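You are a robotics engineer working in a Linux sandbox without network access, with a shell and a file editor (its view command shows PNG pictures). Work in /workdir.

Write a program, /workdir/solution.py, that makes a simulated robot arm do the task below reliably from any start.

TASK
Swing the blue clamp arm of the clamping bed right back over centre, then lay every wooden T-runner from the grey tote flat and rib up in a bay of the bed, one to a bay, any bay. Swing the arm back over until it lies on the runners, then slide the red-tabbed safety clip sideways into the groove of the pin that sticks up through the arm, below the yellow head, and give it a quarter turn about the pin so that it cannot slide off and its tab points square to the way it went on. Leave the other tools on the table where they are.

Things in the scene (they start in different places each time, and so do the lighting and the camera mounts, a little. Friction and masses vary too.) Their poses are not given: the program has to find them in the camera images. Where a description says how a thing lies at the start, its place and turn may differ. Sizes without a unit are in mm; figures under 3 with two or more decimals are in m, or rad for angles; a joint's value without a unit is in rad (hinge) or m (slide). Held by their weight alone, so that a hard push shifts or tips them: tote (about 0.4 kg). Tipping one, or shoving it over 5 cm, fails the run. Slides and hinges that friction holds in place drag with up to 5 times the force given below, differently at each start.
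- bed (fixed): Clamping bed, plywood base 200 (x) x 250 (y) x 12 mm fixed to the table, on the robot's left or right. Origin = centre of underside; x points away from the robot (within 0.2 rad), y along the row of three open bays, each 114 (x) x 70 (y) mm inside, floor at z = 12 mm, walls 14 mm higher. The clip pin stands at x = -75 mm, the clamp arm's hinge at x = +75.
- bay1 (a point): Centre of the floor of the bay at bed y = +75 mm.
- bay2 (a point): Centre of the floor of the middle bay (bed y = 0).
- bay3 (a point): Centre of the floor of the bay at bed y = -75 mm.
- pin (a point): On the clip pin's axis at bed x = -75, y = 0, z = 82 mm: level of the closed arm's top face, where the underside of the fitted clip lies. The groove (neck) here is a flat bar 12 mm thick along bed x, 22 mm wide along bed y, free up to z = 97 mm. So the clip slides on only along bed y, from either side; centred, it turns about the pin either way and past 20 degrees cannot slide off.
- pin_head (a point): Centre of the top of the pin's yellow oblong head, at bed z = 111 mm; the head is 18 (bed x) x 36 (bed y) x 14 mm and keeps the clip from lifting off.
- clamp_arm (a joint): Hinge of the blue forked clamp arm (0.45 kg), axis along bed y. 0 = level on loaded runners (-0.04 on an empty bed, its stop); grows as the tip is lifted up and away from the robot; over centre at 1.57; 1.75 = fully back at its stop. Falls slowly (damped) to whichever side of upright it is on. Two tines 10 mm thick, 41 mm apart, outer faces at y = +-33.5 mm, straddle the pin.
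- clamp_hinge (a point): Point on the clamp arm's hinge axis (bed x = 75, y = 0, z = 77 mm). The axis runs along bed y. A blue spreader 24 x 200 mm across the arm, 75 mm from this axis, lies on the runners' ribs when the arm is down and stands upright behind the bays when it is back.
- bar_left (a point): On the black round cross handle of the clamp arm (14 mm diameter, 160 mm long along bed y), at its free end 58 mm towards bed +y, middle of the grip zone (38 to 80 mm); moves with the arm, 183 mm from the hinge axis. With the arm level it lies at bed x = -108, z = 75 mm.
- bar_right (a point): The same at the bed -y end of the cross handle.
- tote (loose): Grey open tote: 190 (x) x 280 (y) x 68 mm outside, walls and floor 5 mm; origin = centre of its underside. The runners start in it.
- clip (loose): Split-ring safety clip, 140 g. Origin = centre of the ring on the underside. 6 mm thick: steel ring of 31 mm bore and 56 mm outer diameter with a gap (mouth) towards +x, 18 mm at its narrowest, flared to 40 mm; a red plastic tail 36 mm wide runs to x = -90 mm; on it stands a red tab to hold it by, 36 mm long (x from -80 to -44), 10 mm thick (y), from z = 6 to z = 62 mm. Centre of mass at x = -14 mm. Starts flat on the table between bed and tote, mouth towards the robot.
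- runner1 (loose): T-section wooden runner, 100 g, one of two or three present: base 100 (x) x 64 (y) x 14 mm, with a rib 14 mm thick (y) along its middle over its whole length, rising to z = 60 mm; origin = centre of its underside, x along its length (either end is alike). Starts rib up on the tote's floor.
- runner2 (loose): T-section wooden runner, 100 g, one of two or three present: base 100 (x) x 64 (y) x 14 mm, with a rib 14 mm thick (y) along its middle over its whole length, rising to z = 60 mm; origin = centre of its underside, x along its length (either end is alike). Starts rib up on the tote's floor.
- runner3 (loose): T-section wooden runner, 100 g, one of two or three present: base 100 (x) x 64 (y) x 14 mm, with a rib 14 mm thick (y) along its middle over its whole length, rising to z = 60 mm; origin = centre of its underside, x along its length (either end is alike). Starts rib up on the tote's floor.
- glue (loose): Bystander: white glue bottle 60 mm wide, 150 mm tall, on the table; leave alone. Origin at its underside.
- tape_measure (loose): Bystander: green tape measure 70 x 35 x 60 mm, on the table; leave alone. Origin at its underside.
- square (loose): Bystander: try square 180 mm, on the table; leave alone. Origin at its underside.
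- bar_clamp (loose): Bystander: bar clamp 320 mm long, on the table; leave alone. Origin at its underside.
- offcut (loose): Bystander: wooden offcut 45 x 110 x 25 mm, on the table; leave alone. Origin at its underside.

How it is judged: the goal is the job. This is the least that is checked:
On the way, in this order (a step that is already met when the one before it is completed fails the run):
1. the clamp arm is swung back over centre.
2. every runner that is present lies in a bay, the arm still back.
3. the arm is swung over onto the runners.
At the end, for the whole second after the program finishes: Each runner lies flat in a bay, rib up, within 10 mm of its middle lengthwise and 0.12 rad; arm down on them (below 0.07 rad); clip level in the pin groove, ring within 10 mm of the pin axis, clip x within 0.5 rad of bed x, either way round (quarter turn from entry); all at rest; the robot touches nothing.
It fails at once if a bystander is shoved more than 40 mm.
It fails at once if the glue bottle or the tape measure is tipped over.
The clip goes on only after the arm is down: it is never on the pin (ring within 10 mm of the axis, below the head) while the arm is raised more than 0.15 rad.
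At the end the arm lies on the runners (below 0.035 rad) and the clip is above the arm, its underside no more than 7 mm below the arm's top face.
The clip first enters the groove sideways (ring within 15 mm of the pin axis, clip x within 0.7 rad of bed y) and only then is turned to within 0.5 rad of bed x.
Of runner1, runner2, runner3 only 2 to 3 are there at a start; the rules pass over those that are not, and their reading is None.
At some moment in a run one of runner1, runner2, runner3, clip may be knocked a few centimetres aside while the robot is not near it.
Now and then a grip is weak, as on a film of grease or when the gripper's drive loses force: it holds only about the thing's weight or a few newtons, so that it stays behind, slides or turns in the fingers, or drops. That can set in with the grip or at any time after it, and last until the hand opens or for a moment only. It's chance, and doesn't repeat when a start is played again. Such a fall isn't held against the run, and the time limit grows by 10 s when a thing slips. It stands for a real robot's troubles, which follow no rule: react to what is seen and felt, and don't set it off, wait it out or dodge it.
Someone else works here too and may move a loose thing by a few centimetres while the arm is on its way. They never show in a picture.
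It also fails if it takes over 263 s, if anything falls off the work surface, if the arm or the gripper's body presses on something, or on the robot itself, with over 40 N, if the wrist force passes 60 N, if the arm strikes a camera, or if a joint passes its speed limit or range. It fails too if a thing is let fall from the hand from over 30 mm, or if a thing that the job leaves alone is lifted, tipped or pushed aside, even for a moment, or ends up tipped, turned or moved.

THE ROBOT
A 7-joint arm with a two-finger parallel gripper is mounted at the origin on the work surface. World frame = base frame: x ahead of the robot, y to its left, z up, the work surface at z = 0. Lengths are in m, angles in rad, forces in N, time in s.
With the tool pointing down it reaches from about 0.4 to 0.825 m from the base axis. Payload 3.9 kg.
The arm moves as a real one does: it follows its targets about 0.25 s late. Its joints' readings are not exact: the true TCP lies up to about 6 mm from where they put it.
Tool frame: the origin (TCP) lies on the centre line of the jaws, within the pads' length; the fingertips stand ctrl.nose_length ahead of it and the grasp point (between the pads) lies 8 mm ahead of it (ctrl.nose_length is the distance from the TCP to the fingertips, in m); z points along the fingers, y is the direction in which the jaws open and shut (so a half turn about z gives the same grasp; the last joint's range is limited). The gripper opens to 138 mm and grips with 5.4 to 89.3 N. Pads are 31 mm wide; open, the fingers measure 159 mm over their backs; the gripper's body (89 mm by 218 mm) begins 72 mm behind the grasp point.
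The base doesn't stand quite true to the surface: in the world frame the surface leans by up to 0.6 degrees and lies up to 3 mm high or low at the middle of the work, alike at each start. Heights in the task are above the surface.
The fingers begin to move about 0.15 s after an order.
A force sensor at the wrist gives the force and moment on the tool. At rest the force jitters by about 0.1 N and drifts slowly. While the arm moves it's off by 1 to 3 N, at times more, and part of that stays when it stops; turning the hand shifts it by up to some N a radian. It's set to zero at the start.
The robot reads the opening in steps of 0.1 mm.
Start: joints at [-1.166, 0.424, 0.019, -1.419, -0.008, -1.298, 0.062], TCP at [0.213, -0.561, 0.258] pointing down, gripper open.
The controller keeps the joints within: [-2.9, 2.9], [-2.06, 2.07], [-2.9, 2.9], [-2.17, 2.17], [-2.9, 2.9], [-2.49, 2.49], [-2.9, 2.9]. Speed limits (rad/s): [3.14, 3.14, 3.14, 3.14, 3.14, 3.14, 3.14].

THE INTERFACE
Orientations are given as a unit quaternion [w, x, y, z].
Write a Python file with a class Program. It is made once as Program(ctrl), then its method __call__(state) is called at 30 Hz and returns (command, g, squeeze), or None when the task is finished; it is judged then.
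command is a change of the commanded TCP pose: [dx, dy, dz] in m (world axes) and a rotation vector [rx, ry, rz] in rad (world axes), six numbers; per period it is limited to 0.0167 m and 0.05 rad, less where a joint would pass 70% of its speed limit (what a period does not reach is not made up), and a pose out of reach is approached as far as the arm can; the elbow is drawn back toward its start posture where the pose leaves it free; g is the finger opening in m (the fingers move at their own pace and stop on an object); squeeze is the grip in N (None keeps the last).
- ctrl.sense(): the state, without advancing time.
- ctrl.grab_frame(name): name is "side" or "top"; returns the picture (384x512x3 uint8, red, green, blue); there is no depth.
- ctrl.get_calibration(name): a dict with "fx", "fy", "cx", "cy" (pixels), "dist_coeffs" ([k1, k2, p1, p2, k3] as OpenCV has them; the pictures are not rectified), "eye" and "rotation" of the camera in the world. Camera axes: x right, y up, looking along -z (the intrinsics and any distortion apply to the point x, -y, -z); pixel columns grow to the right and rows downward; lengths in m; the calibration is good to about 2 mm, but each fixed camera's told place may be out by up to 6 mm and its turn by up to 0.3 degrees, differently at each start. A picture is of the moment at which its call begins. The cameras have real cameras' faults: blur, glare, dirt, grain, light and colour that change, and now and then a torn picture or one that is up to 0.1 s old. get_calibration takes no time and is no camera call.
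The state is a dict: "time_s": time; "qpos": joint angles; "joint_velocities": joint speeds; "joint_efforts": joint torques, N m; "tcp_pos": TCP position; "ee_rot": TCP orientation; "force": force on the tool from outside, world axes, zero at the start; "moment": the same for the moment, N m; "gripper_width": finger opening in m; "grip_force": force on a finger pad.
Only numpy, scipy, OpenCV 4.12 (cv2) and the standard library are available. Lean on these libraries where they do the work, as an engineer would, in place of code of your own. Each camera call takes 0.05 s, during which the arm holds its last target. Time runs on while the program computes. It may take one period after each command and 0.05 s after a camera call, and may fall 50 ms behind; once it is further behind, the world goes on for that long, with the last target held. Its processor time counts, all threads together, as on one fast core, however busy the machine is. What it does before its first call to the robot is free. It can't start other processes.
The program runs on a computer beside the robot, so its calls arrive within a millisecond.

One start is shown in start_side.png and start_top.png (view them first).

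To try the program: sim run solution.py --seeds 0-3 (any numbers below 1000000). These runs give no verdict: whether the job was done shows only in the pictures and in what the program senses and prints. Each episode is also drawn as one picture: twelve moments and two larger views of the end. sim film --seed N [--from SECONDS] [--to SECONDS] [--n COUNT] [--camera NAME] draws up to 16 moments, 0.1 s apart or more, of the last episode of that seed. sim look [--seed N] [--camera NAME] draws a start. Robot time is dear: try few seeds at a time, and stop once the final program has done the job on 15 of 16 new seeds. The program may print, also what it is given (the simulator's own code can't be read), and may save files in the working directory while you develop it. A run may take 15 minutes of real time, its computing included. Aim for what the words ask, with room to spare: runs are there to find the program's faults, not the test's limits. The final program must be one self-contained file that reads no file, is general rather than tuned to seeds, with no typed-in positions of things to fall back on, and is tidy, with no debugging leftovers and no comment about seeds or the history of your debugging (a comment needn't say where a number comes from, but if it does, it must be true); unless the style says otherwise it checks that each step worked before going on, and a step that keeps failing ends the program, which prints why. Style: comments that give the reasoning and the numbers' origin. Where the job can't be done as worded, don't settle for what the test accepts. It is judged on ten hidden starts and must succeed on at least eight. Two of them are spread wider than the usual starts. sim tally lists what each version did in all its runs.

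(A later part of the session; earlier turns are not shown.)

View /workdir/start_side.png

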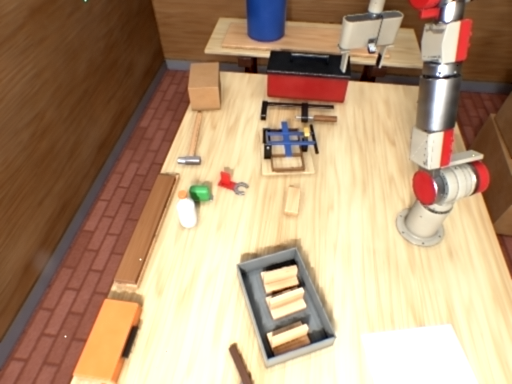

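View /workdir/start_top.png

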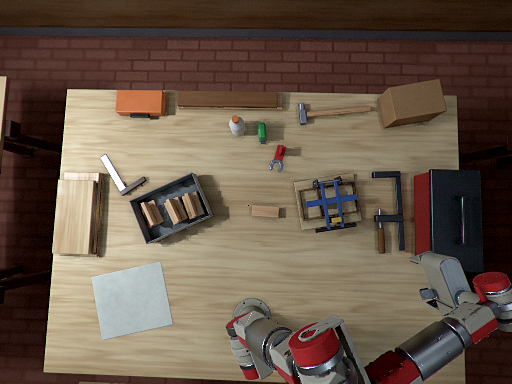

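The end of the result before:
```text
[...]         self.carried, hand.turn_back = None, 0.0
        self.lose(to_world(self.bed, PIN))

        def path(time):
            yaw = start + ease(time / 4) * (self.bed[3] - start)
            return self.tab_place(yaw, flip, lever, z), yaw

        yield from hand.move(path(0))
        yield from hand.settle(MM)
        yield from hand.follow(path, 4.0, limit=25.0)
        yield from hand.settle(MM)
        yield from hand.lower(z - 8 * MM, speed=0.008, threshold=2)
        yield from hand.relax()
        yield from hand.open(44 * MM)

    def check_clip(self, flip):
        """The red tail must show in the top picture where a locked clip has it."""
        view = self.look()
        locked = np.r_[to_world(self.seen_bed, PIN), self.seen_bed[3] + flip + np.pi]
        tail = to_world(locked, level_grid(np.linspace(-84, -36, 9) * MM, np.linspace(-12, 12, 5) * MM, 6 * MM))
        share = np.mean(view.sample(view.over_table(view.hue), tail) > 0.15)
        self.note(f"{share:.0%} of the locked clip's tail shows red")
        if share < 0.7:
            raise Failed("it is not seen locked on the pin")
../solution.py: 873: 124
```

```bash
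cd /workdir && wc -l solution.py && sed -n 1,620p solution.py
```

```bash
cd /workdir && cat dev/inj.py; sim tally
```

```text
1222 solution.py
"""Load the T-runners into the clamping bed, close its arm and lock it with the safety clip.

The top camera finds things by matching drawn models to the picture. Camera and
joint errors add up to over a centimetre and a bay leaves 3 mm, so the bed is
then located by touch, on the pin's head, and every grasp and placement is felt
for and checked. What falls from the hand is looked for with both cameras.
"""
import itertools
from dataclasses import dataclass

import cv2
import numpy as np
from scipy.optimize import differential_evolution, least_squares
from scipy.spatial.transform import Rotation

cv2.setNumThreads(1)
MM = 1e-3
UP = np.array([0.0, 0.0, 1.0])

# ------------------------------------------------------------------ geometry
# Sizes are those of the task description unless a comment says otherwise.
# A pose is (x, y, z, yaw); that of a fallen thing has pitch and roll as well.
HINGE = np.array([75, 0, 77]) * MM
PIN = np.array([-75, 0, 82]) * MM           # where the fitted clip's underside lies
PIN_HEAD = np.array([-75, 0, 111]) * MM
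ARM_BACK, ARM_EMPTY = 1.75, -0.04
BAYS = np.array([[0, 75, 12], [0, 0, 12], [0, -75, 12]]) * MM
TOTE_INSIDE, TOTE_FLOOR = np.array([90, 135]) * MM, 5 * MM


@dataclass
class Part:
    """A thing that is held by an upright plate: the runner's rib or the clip's tab."""
    top: np.ndarray     # middle of the plate's top edge
    thickness: float
    half_width: float   # of the foot that the plate stands on
    turn_back: float    # a grip that goes weak within this distance of the start is taken afresh


# A runner hangs level in a weak grip and is best carried on; the clip, held 48 mm off its centre of mass, droops.
RUNNER = Part(np.array([0, 0, 60]) * MM, 14 * MM, 32 * MM, 50 * MM)
CLIP = Part(np.array([-62, 0, 62]) * MM, 10 * MM, 18 * MM, np.inf)


def wrap(angle, period=2 * np.pi):
    return (angle + period / 2) % period - period / 2


def rot_z(yaw):
    c, s = np.cos(yaw), np.sin(yaw)
    return np.array([[c, -s, 0], [s, c, 0], [0, 0, 1]])


def to_world(pose, points):
    axes = rot_z(pose[3]) if len(pose) == 4 else Rotation.from_euler("ZYX", pose[3:]).as_matrix()
    return np.asarray(points) @ axes.T + pose[:3]


def to_local(pose, points):
    return (np.asarray(points) - pose[:3]) @ rot_z(pose[3])


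def within(pose, points, half_size):
    """Whether points lie over a rectangle centred on a pose."""
    return (np.abs(to_local(pose, points)[..., :2]) < half_size).all(-1)


def swung(points, angle):
    """Points of the level clamp arm (bed frame) once it is raised by an angle."""
    c, s = np.cos(angle), np.sin(angle)
    return (points - HINGE) @ np.array([[c, 0, -s], [0, 1, 0], [s, 0, c]]) + HINGE


def box(xs, ys, zs):
    """Corners, in m, of a box given by its limits in mm."""
    return np.array(list(itertools.product(xs, ys, zs)), float) * MM


# A model is a list of (colour class, corners of a convex solid), drawn in
# order; class 0 is the background.
def bed_model(pose):
    """The empty bed, arm down. Brackets, post and the tines' ends are estimated from the pictures."""
    wall, dark, blue, yellow = 1, 2, 3, 4
    parts = [(wall, box((x - 2.5, x + 2.5), (-115, 115), (12, 26))) for x in (-59.5, 59.5)]
    parts += [(wall, box((-62, 62), (y - 2.5, y + 2.5), (12, 26))) for y in (-112.5, -37.5, 37.5, 112.5)]
    parts += [(dark, box((63, 89), (y - 3, y + 3), (12, 89))) for y in (-45, 45)]
    parts.append((dark, box((-84, -66), (-14, 14), (12, 90))))
    arm = [(dark, box((-114, -102), (-80, 80), (69, 81))), (blue, box((-12, 12), (-100, 100), (72, 80)))]
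    arm += [(blue, box((-104, 72), (y - 6.5, y + 6.5), (72, 82))) for y in (-27, 27)]
    parts += [(c, swung(p, ARM_EMPTY)) for c, p in arm]
    parts.append((yellow, box((-84, -66), (-18, 18), (97, 111))))
    return [(c, to_world(pose, p)) for c, p in parts]


def tote_model(pose):
    return [(1, to_world(pose, box((-95, 95), (-140, 140), (0, 68))))]


RUNNER_BASE, RUNNER_RIB = box((-50, 50), (-32, 32), (0, 14)), box((-50, 50), (-7, 7), (14, 60))
CLIP_TAIL, CLIP_TAB = box((-90, -26), (-18, 18), (0, 6)), box((-80, -44), (-5, 5), (6, 62))


def runner_model(pose, first=2):
    """The base, the rib's flanks and the rib's top get a class each: the light shades them differently."""
    parts = (RUNNER_BASE, RUNNER_RIB, box((-50, 50), (-7, 7), (60,)))
    return [(first + i, to_world(pose, p)) for i, p in enumerate(parts)]


def clip_model(pose):
    red, steel = 1, 2
    parts = [(red, CLIP_TAIL)]
    for span in itertools.pairwise(np.linspace(0.6, 2 * np.pi - 0.6, 11)):
        arc = [(r * np.cos(a), r * np.sin(a), z) for r in (15.5, 28) for a in span for z in (0, 6)]
        parts.append((steel, np.array(arc) * MM))
    parts.append((red, CLIP_TAB))
    return [(c, to_world(pose, p)) for c, p in parts]


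# ------------------------------------------------------------------ vision
DIRECTIONS = 8      # bins of edge direction
SUPERSAMPLE = 4     # models are drawn at this many samples a pixel, each way


def workspace(cell):
    """A grid over the part of the table that the hand can get to."""
    return np.arange(0.2, 0.88, cell), np.arange(-0.62, 0.62, cell)


class Camera:
    def __init__(self, calibration, blur):
        c = calibration
        self.eye = np.array(c["eye"], float)
        self.axes = Rotation.from_quat(c["rotation"], scalar_first=True).as_matrix() * [1, -1, -1]
        self.focal, self.centre = np.array([c["fx"], c["fy"]]), np.array([c["cx"], c["cy"]])
        self.distortion = c["dist_coeffs"]
        self.blur = blur

    def project(self, points):
        """As cv2.projectPoints, without the Jacobian that it would compute for every point of a grid."""
        q = (points - self.eye) @ self.axes
        x, y = q[..., 0] / q[..., 2], q[..., 1] / q[..., 2]
        k1, k2, p1, p2, k3 = self.distortion
        r2 = x * x + y * y
        radial = 1 + r2 * (k1 + r2 * (k2 + r2 * k3))
        u = x * radial + 2 * p1 * x * y + p2 * (r2 + 2 * x * x)
        v = y * radial + 2 * p2 * x * y + p1 * (r2 + 2 * y * y)
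        return np.stack([u, v], -1) * self.focal + self.centre


class View:
    """One picture and the colour features drawn from it."""

    def __init__(self, camera, picture):
        self.camera = camera
        r, g, b = cv2.split(picture.astype(np.float32))
        # Ratios are little changed by shadow; the added levels keep the grain of dark places from passing for colour.
        total = r + g + b + 120
        self.redness, self.yellowness = (r - g) / total, (g - b) / total
        self.warmth = self.redness + self.yellowness
        self.light = np.log(total)
        self.hue, self.tint = np.log((r + 8) / (g + 8)), np.log((g + 8) / (b + 8))

    def sample(self, feature, points):
        """A feature's values at a two-dimensional array of world points."""
        pixels = self.camera.project(points).astype(np.float32)
        return cv2.remap(feature, pixels, None, cv2.INTER_LINEAR, borderMode=cv2.BORDER_REPLICATE)

    def plan(self, feature, xs, ys, z):
        """A feature on the level plane at height z; rows follow ys, columns xs."""
        return self.sample(feature, level_grid(xs, ys, z))

    def over_table(self, feature):
        """A feature, smoothed, less its value on the bare table."""
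        return cv2.GaussianBlur(feature, (0, 0), 0.8) - np.median(self.plan(feature, *workspace(0.02), 0.0))

    def change_from(self, other):
        """How much each pixel's colour differs from another view's, shadows and white balance aside."""
        return np.hypot(self.over_table(self.hue - other.hue), 0.6 * self.over_table(self.tint - other.tint))

    def edges(self, earlier=()):
        """Edge strength, 0 to 1, per direction and pixel; edges that an earlier view also shows are left out."""
        def strength(features):
            smooth = cv2.GaussianBlur(features, (0, 0), 0.7)
            du, dv = cv2.Sobel(smooth, -1, 1, 0) / 8, cv2.Sobel(smooth, -1, 0, 1) / 8
            uu, uv, vv = (cv2.transform(p, np.ones((1, 3))) for p in (du * du, du * dv, dv * dv))
            turns = np.float32(np.arange(DIRECTIONS) * np.pi / DIRECTIONS)[:, None, None]
            across = np.sqrt(np.abs(vv * np.cos(turns) ** 2 - uv * np.sin(2 * turns) + uu * np.sin(turns) ** 2))
            return np.maximum(across - np.roll(across, DIRECTIONS // 2, 0), 0)

        now, *then = (cv2.merge([1.5 * v.hue, 2 * v.yellowness, 0.3 * v.light]) for v in (self, *earlier))
        found = np.min([strength(now - old) for old in (0, *then)], 0)
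        return found / (found + 0.012 / self.camera.blur)

    def window(self, model, margin=5):
        pixels = self.camera.project(np.vstack([p for _, p in model]))
        size = np.array(self.hue.shape[::-1])
        low = np.clip(pixels.min(0) - margin, 0, size - 2).astype(int)
        return low, np.clip(pixels.max(0) + margin + 1, low + 2, size).astype(int)

    def coverage(self, model, window, classes):
        """Each class's share of each pixel of the window, blurred as by the lens."""
        low, high = window
        labels = np.zeros((high - low)[::-1] * SUPERSAMPLE, np.uint8)
        pixels = (self.camera.project(np.vstack([p for _, p in model])) - low + 0.5) * SUPERSAMPLE - 0.5
        outlines = np.split(np.rint(pixels * 16).astype(np.int32), np.cumsum([len(p) for _, p in model]))
        for (label, _), outline in zip(model, outlines):
            cv2.fillConvexPoly(labels, cv2.convexHull(outline), label, shift=4)
        shares = [cv2.resize(cv2.compare(labels, c, cv2.CMP_EQ), tuple(high - low), interpolation=cv2.INTER_AREA)
                  for c in range(classes)]
        return np.stack([cv2.GaussianBlur(s / np.float32(255), (0, 0), self.camera.blur).ravel() for s in shares], 1)


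def level_grid(xs, ys, z):
    x, y = np.meshgrid(xs, ys)
    return np.stack([x, y, np.full_like(x, z)], -1)


def fit(view, make_model, pose, around=None):
    """Refine x, y and yaw until the drawn model, with the best colour for each class, matches the picture."""
    model = make_model(pose)
    window = (u0, v0), (u1, v1) = view.window(around or model)
    classes = max(c for c, _ in model) + 1
    # Only pixels near an outline count, so shadows and clutter further off have no say.
    mixed = view.coverage(model, window, classes).max(1).reshape(v1 - v0, u1 - u0) < 0.9
    near = cv2.dilate(mixed.astype(np.uint8), np.ones((7, 7))).ravel() > 0
    seen = cv2.merge([view.redness, 2 * view.yellowness, 0.1 * view.light])[v0:v1, u0:u1].reshape(-1, 3)[near]
    units = np.array([[MM, 0, 0, 0], [0, MM, 0, 0], [0, 0, 0, 0.015]])

    def residual(step):
        shares = view.coverage(make_model(pose + step @ units), window, classes)[near]
        colours = np.linalg.solve(shares.T @ shares + 1e-3 * np.eye(classes), shares.T @ seen)
        return (seen - shares @ colours).ravel()

    def jacobian(step):
        # Wide central differences, because the drawing changes in quarter-pixel steps.
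        return np.stack([(residual(step + d) - residual(step - d)) / 2 for d in np.eye(3)], 1)

    result = least_squares(residual, np.zeros(3), jacobian, bounds=(-20, 20), x_scale=4.0,
                           loss="soft_l1", f_scale=0.05, max_nfev=10, ftol=1e-4, xtol=1e-2)
    return pose + result.x @ units


def scores(plan, rectangles, yaws, cell):
    """For every yaw and place, the sum of weight * mean over rectangles (x limits, y limits in mm, weight)."""
    n = int(max(np.hypot(np.abs(u).max(), np.abs(v).max()) for u, v, _ in rectangles) * MM / cell) + 1
    x, y = np.meshgrid(*[np.arange(-n, n + 1) * cell / MM] * 2)
    layers = []
    for yaw in yaws:
        u, v = x * np.cos(yaw) + y * np.sin(yaw), y * np.cos(yaw) - x * np.sin(yaw)
        kernel = np.zeros(x.shape, np.float32)
        for (u0, u1), (v0, v1), weight in rectangles:
            depth = np.minimum(np.minimum(u - u0, u1 - u), np.minimum(v - v0, v1 - v))
            inside = np.clip(depth / (cell / MM) + 0.5, 0, 1)
            kernel += weight * inside / inside.sum()
        layers.append(cv2.filter2D(plan, -1, kernel))
    return np.array(layers)


def poses_at(indices, xs, ys, z, yaws):
    """The poses that flat indices into an array of scores stand for."""
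    k, j, i = np.unravel_index(indices, (len(yaws), len(ys), len(xs)))
    return np.stack([xs[i], ys[j], np.full(np.shape(i), z), yaws[k]], -1)


class Outline:
    """Points on a thing's edges, in it and round it, for scoring many six-number poses at once."""

    def __init__(self, foot, plate, circles=()):
        self.boxes = [(b.min(0) + MM / 4, b.max(0) - MM / 4) for b in (foot, plate)]
        points, tangents = [], []
        for corners in (foot, plate):
            for a, b in itertools.combinations(corners, 2):
                if np.count_nonzero(a != b) == 1:
                    count = round(np.linalg.norm(b - a) / (18 * MM))
                    points += [a + (b - a) * (i + 0.5) / count for i in range(count)]
                    tangents += [(b - a) / np.linalg.norm(b - a)] * count
        for radius, count in circles:
            turns = np.linspace(0.9, 2 * np.pi - 0.9, count)
            points += [(radius * np.cos(a), radius * np.sin(a), foot[:, 2].max()) for a in turns]
            tangents += [(-np.sin(a), np.cos(a), 0) for a in turns]
        self.points, self.tangents = np.float32(points), np.float32(tangents)
        self.inside = np.float32(np.vstack([0.75 * b + 0.25 * b.mean(0) for b in (foot, plate)]))
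        low, high = foot.min(0) - 14 * MM, foot.max(0) + 14 * MM
        frame = level_grid(np.linspace(low[0], high[0], 5), np.linspace(low[1], high[1], 3), foot[:, 2].max())
        self.around = np.float32(np.vstack([frame[0], frame[2], frame[1, ::4]]))

    def support(self, camera, edges, colour, poses):
        """Mean edge strength along the visible edges, and how much more of the colour is inside than round it."""
        axes = Rotation.from_euler("ZYX", poses[:, 3:]).as_matrix()
        eye = np.float32(np.einsum("ni,nij->nj", camera.eye - poses[:, :3], axes))
        visible = np.ones((len(poses), len(self.points)), bool)
        for limits in np.float32(self.boxes):
            enter, leave = 0.0, 1.0
            for k in range(3):
                a, b = ((limit - self.points[:, k]) / eye[:, k, None] for limit in limits[:, k])
                enter, leave = np.maximum(enter, np.minimum(a, b)), np.minimum(leave, np.maximum(a, b))
            visible &= enter > leave
        # Over so small a thing the projection is linear enough.
        frame = np.float32(camera.project(poses[:, None, :3] + 0.03 * np.concatenate([0 * axes[:, :1], axes.mT], 1)))
        origin, slope = frame[:, :1], (frame[:, 1:] - frame[:, :1]) / 0.03
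        pixels, along = origin + self.points @ slope, self.tangents @ slope
        # The directions' edge images are stacked one below the other for a single look-up.
        direction = np.rint(np.arctan2(along[..., 1], along[..., 0]) * (DIRECTIONS / np.pi)) % DIRECTIONS
< truncated lines 305-319 >
... np.arange(-0.48, 0.49, 0.06)
    xs, ys = workspace(cell)
    cross = [((-12, 12), (-100, 100), 2), ((-100, 70), (20, 34), 1), ((-100, 70), (-34, -20), 1)]
    cross += [(u, v, -1) for u in ((-50, -18), (18, 50)) for v in ((-100, -40), (40, 100))]
    score = scores(-view.plan(view.warmth, xs, ys, 0.08), cross, yaws, cell)
    return fit(view, bed_model, poses_at(score.argmax(), xs, ys, 0.0, yaws))


def arm_angle(views, bed):
    """The angle at which the spreader and the tines cover the bluest pixels."""
    spreader = [(0, y, 77) for y in range(-90, 91, 15)]
    tines = [(x, y, 77) for x in range(-95, 0, 15) for y in (-27, 27)]
    angles = np.arange(ARM_EMPTY, ARM_BACK + 0.01, 0.02)
    points = to_world(bed, [swung(np.array(spreader + tines) * MM, a) for a in angles])
    return angles[np.argmin(sum(v.sample(v.warmth, points).mean(1) for v in views))]


def find_tote(view, bed):
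    """The tote is darker and less yellow than the table along all four of its sides."""
    cell, yaws = 7 * MM, np.arange(0, np.pi, np.pi / 30)
    xs, ys = workspace(cell)
    plan = view.plan(view.yellowness + 0.08 * view.light, xs, ys, 0.06)
    sides = [[((-95, 95), (y + d - 10, y + d + 10), np.sign(y * d)) for d in (-12, 12)] for y in (-140, 140)]
    sides += [[((x + d - 10, x + d + 10), (-140, 140), np.sign(x * d)) for d in (-12, 12)] for x in (-95, 95)]
    steps = np.array([scores(plan, side, yaws, cell) for side in sides])
    score = steps.min(0) + 0.3 * steps.mean(0)
    score[:, within(bed, level_grid(xs, ys, 0.0), 0.2)] = -np.inf
    return fit(view, tote_model, poses_at(score.argmax(), xs, ys, 0.0, yaws))


def find_runners(view, tote):
    """The runners that stand in the tote, the clearest first."""
    cell, yaws = 3 * MM, np.arange(0, np.pi, np.pi / 30)
    xs, ys = (np.arange(c - 0.18, c + 0.18, cell) for c in tote[:2])
    height = TOTE_FLOOR + 20 * MM
    grid = level_grid(xs, ys, height)
    eye = view.camera.eye
    opening = within(tote, eye + (grid - eye) * (eye[2] - 68 * MM) / (eye[2] - height), TOTE_INSIDE)
    # On a scale from the tote's grey (0) to the table's wood (1), a runner in shadow still makes about 0.7.
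    plan = view.sample(view.yellowness + 0.02 * view.light, grid)
    grey, wood = np.percentile(plan[opening], 25), np.median(plan[~opening])
    plan = np.float32(opening * np.clip((plan - grey) / (0.7 * (wood - grey)), 0, 1))
    shape = [((-50, 50), (-32, 32), 1)]
    shape += [((-50, 50), v, -0.15) for v in ((-40, -33), (33, 40))]
    shape += [(u, (-32, 32), -0.15) for u in ((-60, -53), (53, 60))]
    edges = view.edges()
    free = within(tote, grid, TOTE_INSIDE - 22 * MM)
    found = []
    while len(found) < 3:
        score = (scores(plan, shape, yaws, cell) * free).ravel()
        # Flare can tint the tote's floor like wood, so edges decide among the well-coloured places.
        best = np.argpartition(score, -3000)[-3000:]
        poses = poses_at(best, xs, ys, TOTE_FLOOR, yaws)
        sharpness = RUNNER_OUTLINE.support(view.camera, edges, view.hue, np.pad(poses, ((0, 0), (0, 2))))[0]
        merit = score[best] * sharpness
        # Runners scored 0.44 or more in the trial pictures, anything else 0.13 or less.
        if merit.max() < 0.26:
            break
        found.append(poses[merit.argmax()])
        plan[within(found[-1], grid, np.array([52, 33]) * MM)] = 0
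        free &= ~within(found[-1], grid, np.array([72, 54]) * MM)
    for i, pose in enumerate(found):
        others = tote_model(tote) + [part for p in found if p is not pose for part in runner_model(p, 5)]
        found[i] = fit(view, lambda p: others + runner_model(p), pose, runner_model(pose))
    return found


def find_clip(view, centre, radius):
    """A red strip with a cold steel ring at one end. The robot is red and steel too: hence the radius."""
    cell, yaws = 4 * MM, np.arange(-np.pi, np.pi, np.pi / 16)
    xs, ys = (np.arange(c - radius - 0.12, c + radius + 0.12, cell) for c in centre[:2])
    tail = [((-88, -30), (-16, 16), 1), ((-88, -30), (-42, -26), -0.5), ((-88, -30), (26, 42), -0.5)]
    ring = [((-20, 20), v, -0.4) for v in ((15, 27), (-27, -15))]
    ring += [((-20, 20), v, 0.2) for v in ((34, 46), (-46, -34))] + [((-115, -100), (-16, 16), 0.2)]
    red = scores(view.plan(view.redness, xs, ys, 0.01), tail, yaws, cell)
    steel = scores(view.plan(view.warmth, xs, ys, 0.006), ring, yaws, cell)
    score = np.minimum(red, 3 * steel) + 0.3 * (red + steel)
    score[:, np.linalg.norm(level_grid(xs, ys, centre[2]) - centre[:3], axis=2) > radius] = -np.inf
    return fit(view, clip_model, poses_at(score.argmax(), xs, ys, 0.0, yaws))


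def find_fallen(part, views, earlier, centre, floors, tried):
    """Where a thing lies that fell near a centre: edges and colour that are new to both cameras.

    earlier holds pairs of older views; floors gives a possible resting height for each place; tried lists
    the poses at which the hand has already failed.
    """
    outline = CLIP_OUTLINE if part is CLIP else RUNNER_OUTLINE
    evidence = []
    for view, old, weight in zip(views, zip(*earlier), (0.6, 0.4)):
        # Seen in the pictures: a runner differs from the table by 0.06 to 0.15 in colour, the clip by far more.
        colour = np.clip((view.over_table(view.hue) - 0.25) / 0.15, 0, 1)
        if part is RUNNER:
            new = np.clip(np.min([view.change_from(v) for v in old], 0) / 0.04 - 0.5, 0, 1)
            wooden = np.clip(view.over_table(view.tint) / 0.15 + 1.7, 0, 1)
            colour = new * wooden * (1 - colour)
        evidence.append((weight, view.camera, view.edges(old), np.float32(colour)))

    def score(poses):
        total = sum(weight * np.prod(outline.support(*seen, poses), 0) for weight, *seen in evidence)
        for place in tried:
            total *= np.linalg.norm(poses[:, :2] - place[:2], axis=1) > 12 * MM
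        return total

    # Scatter level poses, then let the best few evolve and lean. Dropped from a moving hand, things landed
    # up to 0.13 m from where the grip was lost.
    rng, n = np.random.default_rng(0), 48000
    places = np.c_[centre[:2] + rng.uniform(-0.16, 0.16, (n, 2)), np.zeros(n)]
    poses = np.c_[places[:, :2], floors(places, rng), rng.uniform(-np.pi, np.pi, n), np.zeros((n, 2))]
    values = np.concatenate([score(some) for some in np.split(poses, 32)])
    span = np.array([0.015, 0.015, 0.015, 0.3, 0.4, 0.4])
    results = []
    for _ in range(5):
        start = poses[values.argmax()]

        def cost(p):
            return 0.12 * np.abs(p[4:]).sum(0) + 4 * np.abs(p[2] - start[2]) - score(p.T)

        results.append(differential_evolution(
            cost, list(zip(start - span, start + span)), x0=start, popsize=12, maxiter=35, mutation=(0.3, 0.8),
            polish=False, vectorized=True, updating="deferred", rng=rng))
        values[np.linalg.norm(poses[:, :3] - start[:3], axis=1) < 12 * MM] = 0
    return min(results, key=lambda r: r.fun).x


# ------------------------------------------------------------------ motion
RATE = 30
LAG = 0.27              # s by which the arm trails its target (measured)
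FINGER = 10.5 * MM      # thickness of a finger: (159 - 138) / 2
SENSOR = 0.225          # from the force sensor to the fingertips (moment over force, pushed sideways)
LIGHT, FIRM = 5.4, 60.0


def ease(share):
    return (1 - np.cos(np.pi * np.clip(share, 0, 1))) / 2


class Failed(Exception):
    """A step did not work; the message says how."""


class WeakGrip(Failed):
    """The pads have lost their force, but the thing is still between them."""


class Hand:
    """Moves, as generators that yield one command a period.

    The tool points down throughout. Positions are those of the fingertips, as the joints read them.
    """

    def __init__(self, ctrl):
        self.nose_length = ctrl.nose_length
        self.state = ctrl.sense()
        self.opening, self.squeeze = self.width, LIGHT
        self.holding = False        # while set, jaws that shut end the step
        self.weak = False           # the pads have lost their force since the grip began
        self.turn_back = 0.0        # so near to where the grip began, a weak grip ends the step too
        self.gripped_at = self.tip
        self.load = np.zeros(6)     # force and moment of the last contact
        self.adopt()

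    @property
    def tip(self):
        return self.state["tcp_pos"] - self.nose_length * UP

    @property
    def width(self):
        return self.state["gripper_width"]

    def adopt(self):
        """The commanded pose cannot be read; at rest in free space it is the measured one."""
        x_axis = Rotation.from_quat(self.state["ee_rot"], scalar_first=True).apply([1, 0, 0])
        bearing = np.arctan2(self.tip[1], self.tip[0])
        self.target = self.tip
        self.yaw = bearing + wrap(np.arctan2(x_axis[1], x_axis[0]) - bearing)

    def step(self, position=None, yaw=None):
        """One period towards a target, within the controller's limits so that none of it is lost."""
        move = np.zeros(3) if position is None else position - self.target
        move *= min(1, 0.016 / max(np.linalg.norm(move), 1e-9))
        turn = 0.0 if yaw is None else np.clip(yaw - self.yaw, -0.048, 0.048)
        self.target, self.yaw = self.target + move, self.yaw + turn
        yield np.r_[move, 0, 0, turn]
        if self.holding:
            if self.width < 4 * MM:
                self.holding = False
                raise Failed("it slipped out of the fingers")
            self.weak |= self.state["grip_force"] < 0.6 * self.squeeze
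            if self.weak and np.linalg.norm((self.tip - self.gripped_at)[:2]) < self.turn_back:
                raise WeakGrip("the grip went weak")

    def wait(self, seconds):
        for _ in range(round(seconds * RATE)):
            yield from self.step()

    def wrench(self, periods):
        """Force and moment, averaged over a few periods."""
        readings = []
        for _ in range(periods):
            yield from self.step()
            readings.append(np.r_[self.state["force"], self.state["moment"]])
        return np.mean(readings, 0)

    def relax(self):
        """Put the target where the arm is: held off its target it winds up, and jumps when it is freed."""
        here = self.tip
        while np.linalg.norm(here - self.target) > 1e-6:
            yield from self.step(here)

    def follow(self, path, seconds, limit):
        """Run along path(time) -> (position, yaw); give up when the force grows past a limit."""
        limit = max(limit, np.linalg.norm(self.state["force"]) + 8)
        for time in np.linspace(0, seconds, max(2, round(seconds * RATE)) + 1)[1:]:
            yield from self.step(*path(time))
            if np.linalg.norm(self.state["force"]) > limit:
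                yield from self.relax()
                raise Failed("the hand ran into something")

    def move(self, *stops, limit=15.0):
        """Straight legs through (position, yaw) stops; each starts as the last fades, which rounds the corners."""
        points = np.array([np.r_[self.target, self.yaw]] + [np.r_[p, yaw] for p, yaw in stops])
        legs = np.diff(points, axis=0)
        lengths, turns = np.linalg.norm(legs[:, :3], axis=1), np.abs(legs[:, 3])
        # Peaks of 0.35 m/s and 1.3 rad/s; the roots keep short legs to 0.8 m/s^2 and 5 rad/s^2.
        spans = np.max([lengths / 0.22, turns / 0.85, 2.5 * np.sqrt(lengths), np.sqrt(turns)], 0) + 1e-3
        ends = np.cumsum(spans - np.r_[0, 0.2 * np.minimum(spans[:-1], spans[1:])])

        def path(time):
            point = points[0] + ease(1 + (time - ends) / spans) @ legs
            return point[:3], point[3]

        yield from self.follow(path, ends[-1], limit)

    def shift(self, offset, limit=15.0):
        yield from self.move((self.target + offset, self.yaw), limit=limit)

    def rise(self, z):
        if z > self.target[2]:
            yield from self.shift((z - self.target[2]) * UP, limit=25.0)

    def back_off(self):
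        """Leave a surface: joint friction was seen to keep the arm pressed on it with the target 4 mm away."""
        height = self.tip[2]
        yield from self.rise(height + 10 * MM)
        for _ in range(RATE):
            if self.tip[2] > height + 4 * MM:
                return
            yield from self.step()

    def settle(self, tolerance=1.5 * MM):
        """Wait for the arm to arrive: joint friction leaves it a few millimetres off for about a second."""
        calm = 0
        for _ in range(round(1.5 * RATE)):
            yield from self.step()
            calm = calm + 1 if np.linalg.norm(self.tip - self.target) < tolerance else 0
            if calm == 4:
                return

    def probe(self, goal, speed=0.014, threshold=3.0):
        """Creep to a goal; return where something was met, or None.

        The arm is stiff and stops LAG late, so the force overshoots: to about 10 N at 14 mm/s, 20 N at 25 mm/s.
        """
        rest = yield from self.wrench(4)
        start, shift = self.target, goal - self.target
        direction = shift / max(np.linalg.norm(shift), 1e-9)
        periods = max(1, np.linalg.norm(shift) / speed * RATE)
        for i in range(1, int(periods + (LAG + 0.1) * RATE)):
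            yield from self.step(start + shift * min(1, i / periods))
            if (rest[:3] - self.state["force"]) @ direction > threshold:
                met = self.tip
                yield from self.step(self.target + direction * ((met - self.target) @ direction))
                self.load = (yield from self.wrench(5)) - rest
                return met
        return None

    def lower(self, z, **how):
        """Probe straight down; return the height of the contact, or None."""
        met = yield from self.probe(np.r_[self.target[:2], min(z, self.target[2])], **how)
        return None if met is None else met[2]

    def contact_point(self, depth):
        """Where the last contact pushed up, at a depth under the fingertips, from its force and moment."""
        force, moment = self.load[:3], self.load[3:]
        return np.cross(UP, moment + np.cross((SENSOR + depth) * UP, force)) / max(force[2], 1.0)

    def close(self, squeeze, thickness, slack=2.5 * MM):
        """Shut the jaws on something of a known thickness, at 80 mm/s: left to themselves they do 270."""
        self.squeeze, self.opening = squeeze, self.width
        for _ in range(3 * RATE):
            before = self.width
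            self.opening = max(0.0, self.opening - 0.08 / RATE)
            yield from self.step()
            if abs(self.width - before) < 0.15 * MM and (self.state["grip_force"] > 0.7 * squeeze or not self.opening):
                break
        self.opening = 0.0
        yield from self.wait(0.3)
        if abs(self.width - thickness) > slack:
            raise Failed(f"the jaws shut to {self.width / MM:.1f} mm, not {thickness / MM:.0f}")

    def grip(self, squeeze, thickness, turn_back=0.0, slack=2.5 * MM):
        self.holding = False
```

```text

_Q = Program
class Program(_Q):
    """fault injection"""
    def __init__(s, c):
        super().__init__(c)
        s.rng = np.random.default_rng(int(s.tag.split('_')[0])+SALT); s.grips = 0; s.was = False; s.until = -1; s.due = None; s.picks=0
        s.plan = PLAN(s.rng); print(s.plan)
    def pick(s, part, pose, **kw):
        k = ('R' if part is RUNNER else 'C') + 'off'
        if k in s.plan and s.lost is None:
            pose = pose.copy(); pose[:3] = to_world(pose, [s.plan.pop(k), 0, 0]); s.note('INJECT ' + k)
        return (yield from super().pick(part, pose, **kw))
    def __call__(s, st):
        r = super().__call__(st); t = st['time_s']
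        if r is None: return r
        h = s.hand
        if h.holding and not s.was:
            k = 'H%d' % bool(s.loaded) if not s.hang else 'C' if not s.raised else 'R%d' % len(s.loaded)
            if k in s.plan: s.due = t + s.plan.pop(k); s.k = k
        s.was = h.holding
        if s.due and t > s.due:
            s.due = None; s.until = t + (1.0 if s.k[0] == 'H' else .4); s.note('INJECT ' + s.k + str(h.tip.round(3))); s.w = h.width + (.03 if s.k[0] == 'H' else .004)
        if t < s.until: return r[0], s.w, r[2]
        return r
version 1, dev/probe.py: 12 runs, on seeds 0-11; peak wrist force 1 N, highest fall 0 mm, largest shift of a thing to be left alone 0 mm
version 2, dev/dyn.py: 1 runs, on seeds 7; peak wrist force 18 N, highest fall 0 mm, largest shift of a thing to be left alone 1 mm
version 3, dev/e1.py: 1 runs, on seeds 7; peak wrist force 14 N, highest fall 0 mm, largest shift of a thing to be left alone 1 mm
version 4, dev/run.py: 4 runs, on seeds 0-3; peak wrist force 48 N, highest fall 0 mm, largest shift of a thing to be left alone 72 mm
version 5, dev/run.py: 4 runs, on seeds 0-3; peak wrist force 21 N, highest fall 0 mm, largest shift of a thing to be left alone 5 mm
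version 6, dev/drop.py: 4 runs, on seeds 20-23; peak wrist force 55 N, highest fall 86 mm, largest shift of a thing to be left alone 11 mm
version 7, dev/run.py: 4 runs, on seeds 0-1,3-4; peak wrist force 22 N, highest fall 0 mm, largest shift of a thing to be left alone 3 mm
version 8, dev/i2.py: 2 runs, on seeds 32-33; peak wrist force 19 N, highest fall 22 mm, largest shift of a thing to be left alone 5 mm
version 9, dev/i1.py: 2 runs, on seeds 30-31; peak wrist force 43 N, highest fall 97 mm, largest shift of a thing to be left alone 0 mm
version 10, dev/i1.py: 2 runs, on seeds 34-35; peak wrist force 21 N, highest fall 0 mm, largest shift of a thing to be left alone 0 mm
version 11, dev/i2.py: 2 runs, on seeds 36-37; peak wrist force 20 N, highest fall 107 mm, largest shift of a thing to be left alone 22 mm
The program as it stands hasn't run.
```

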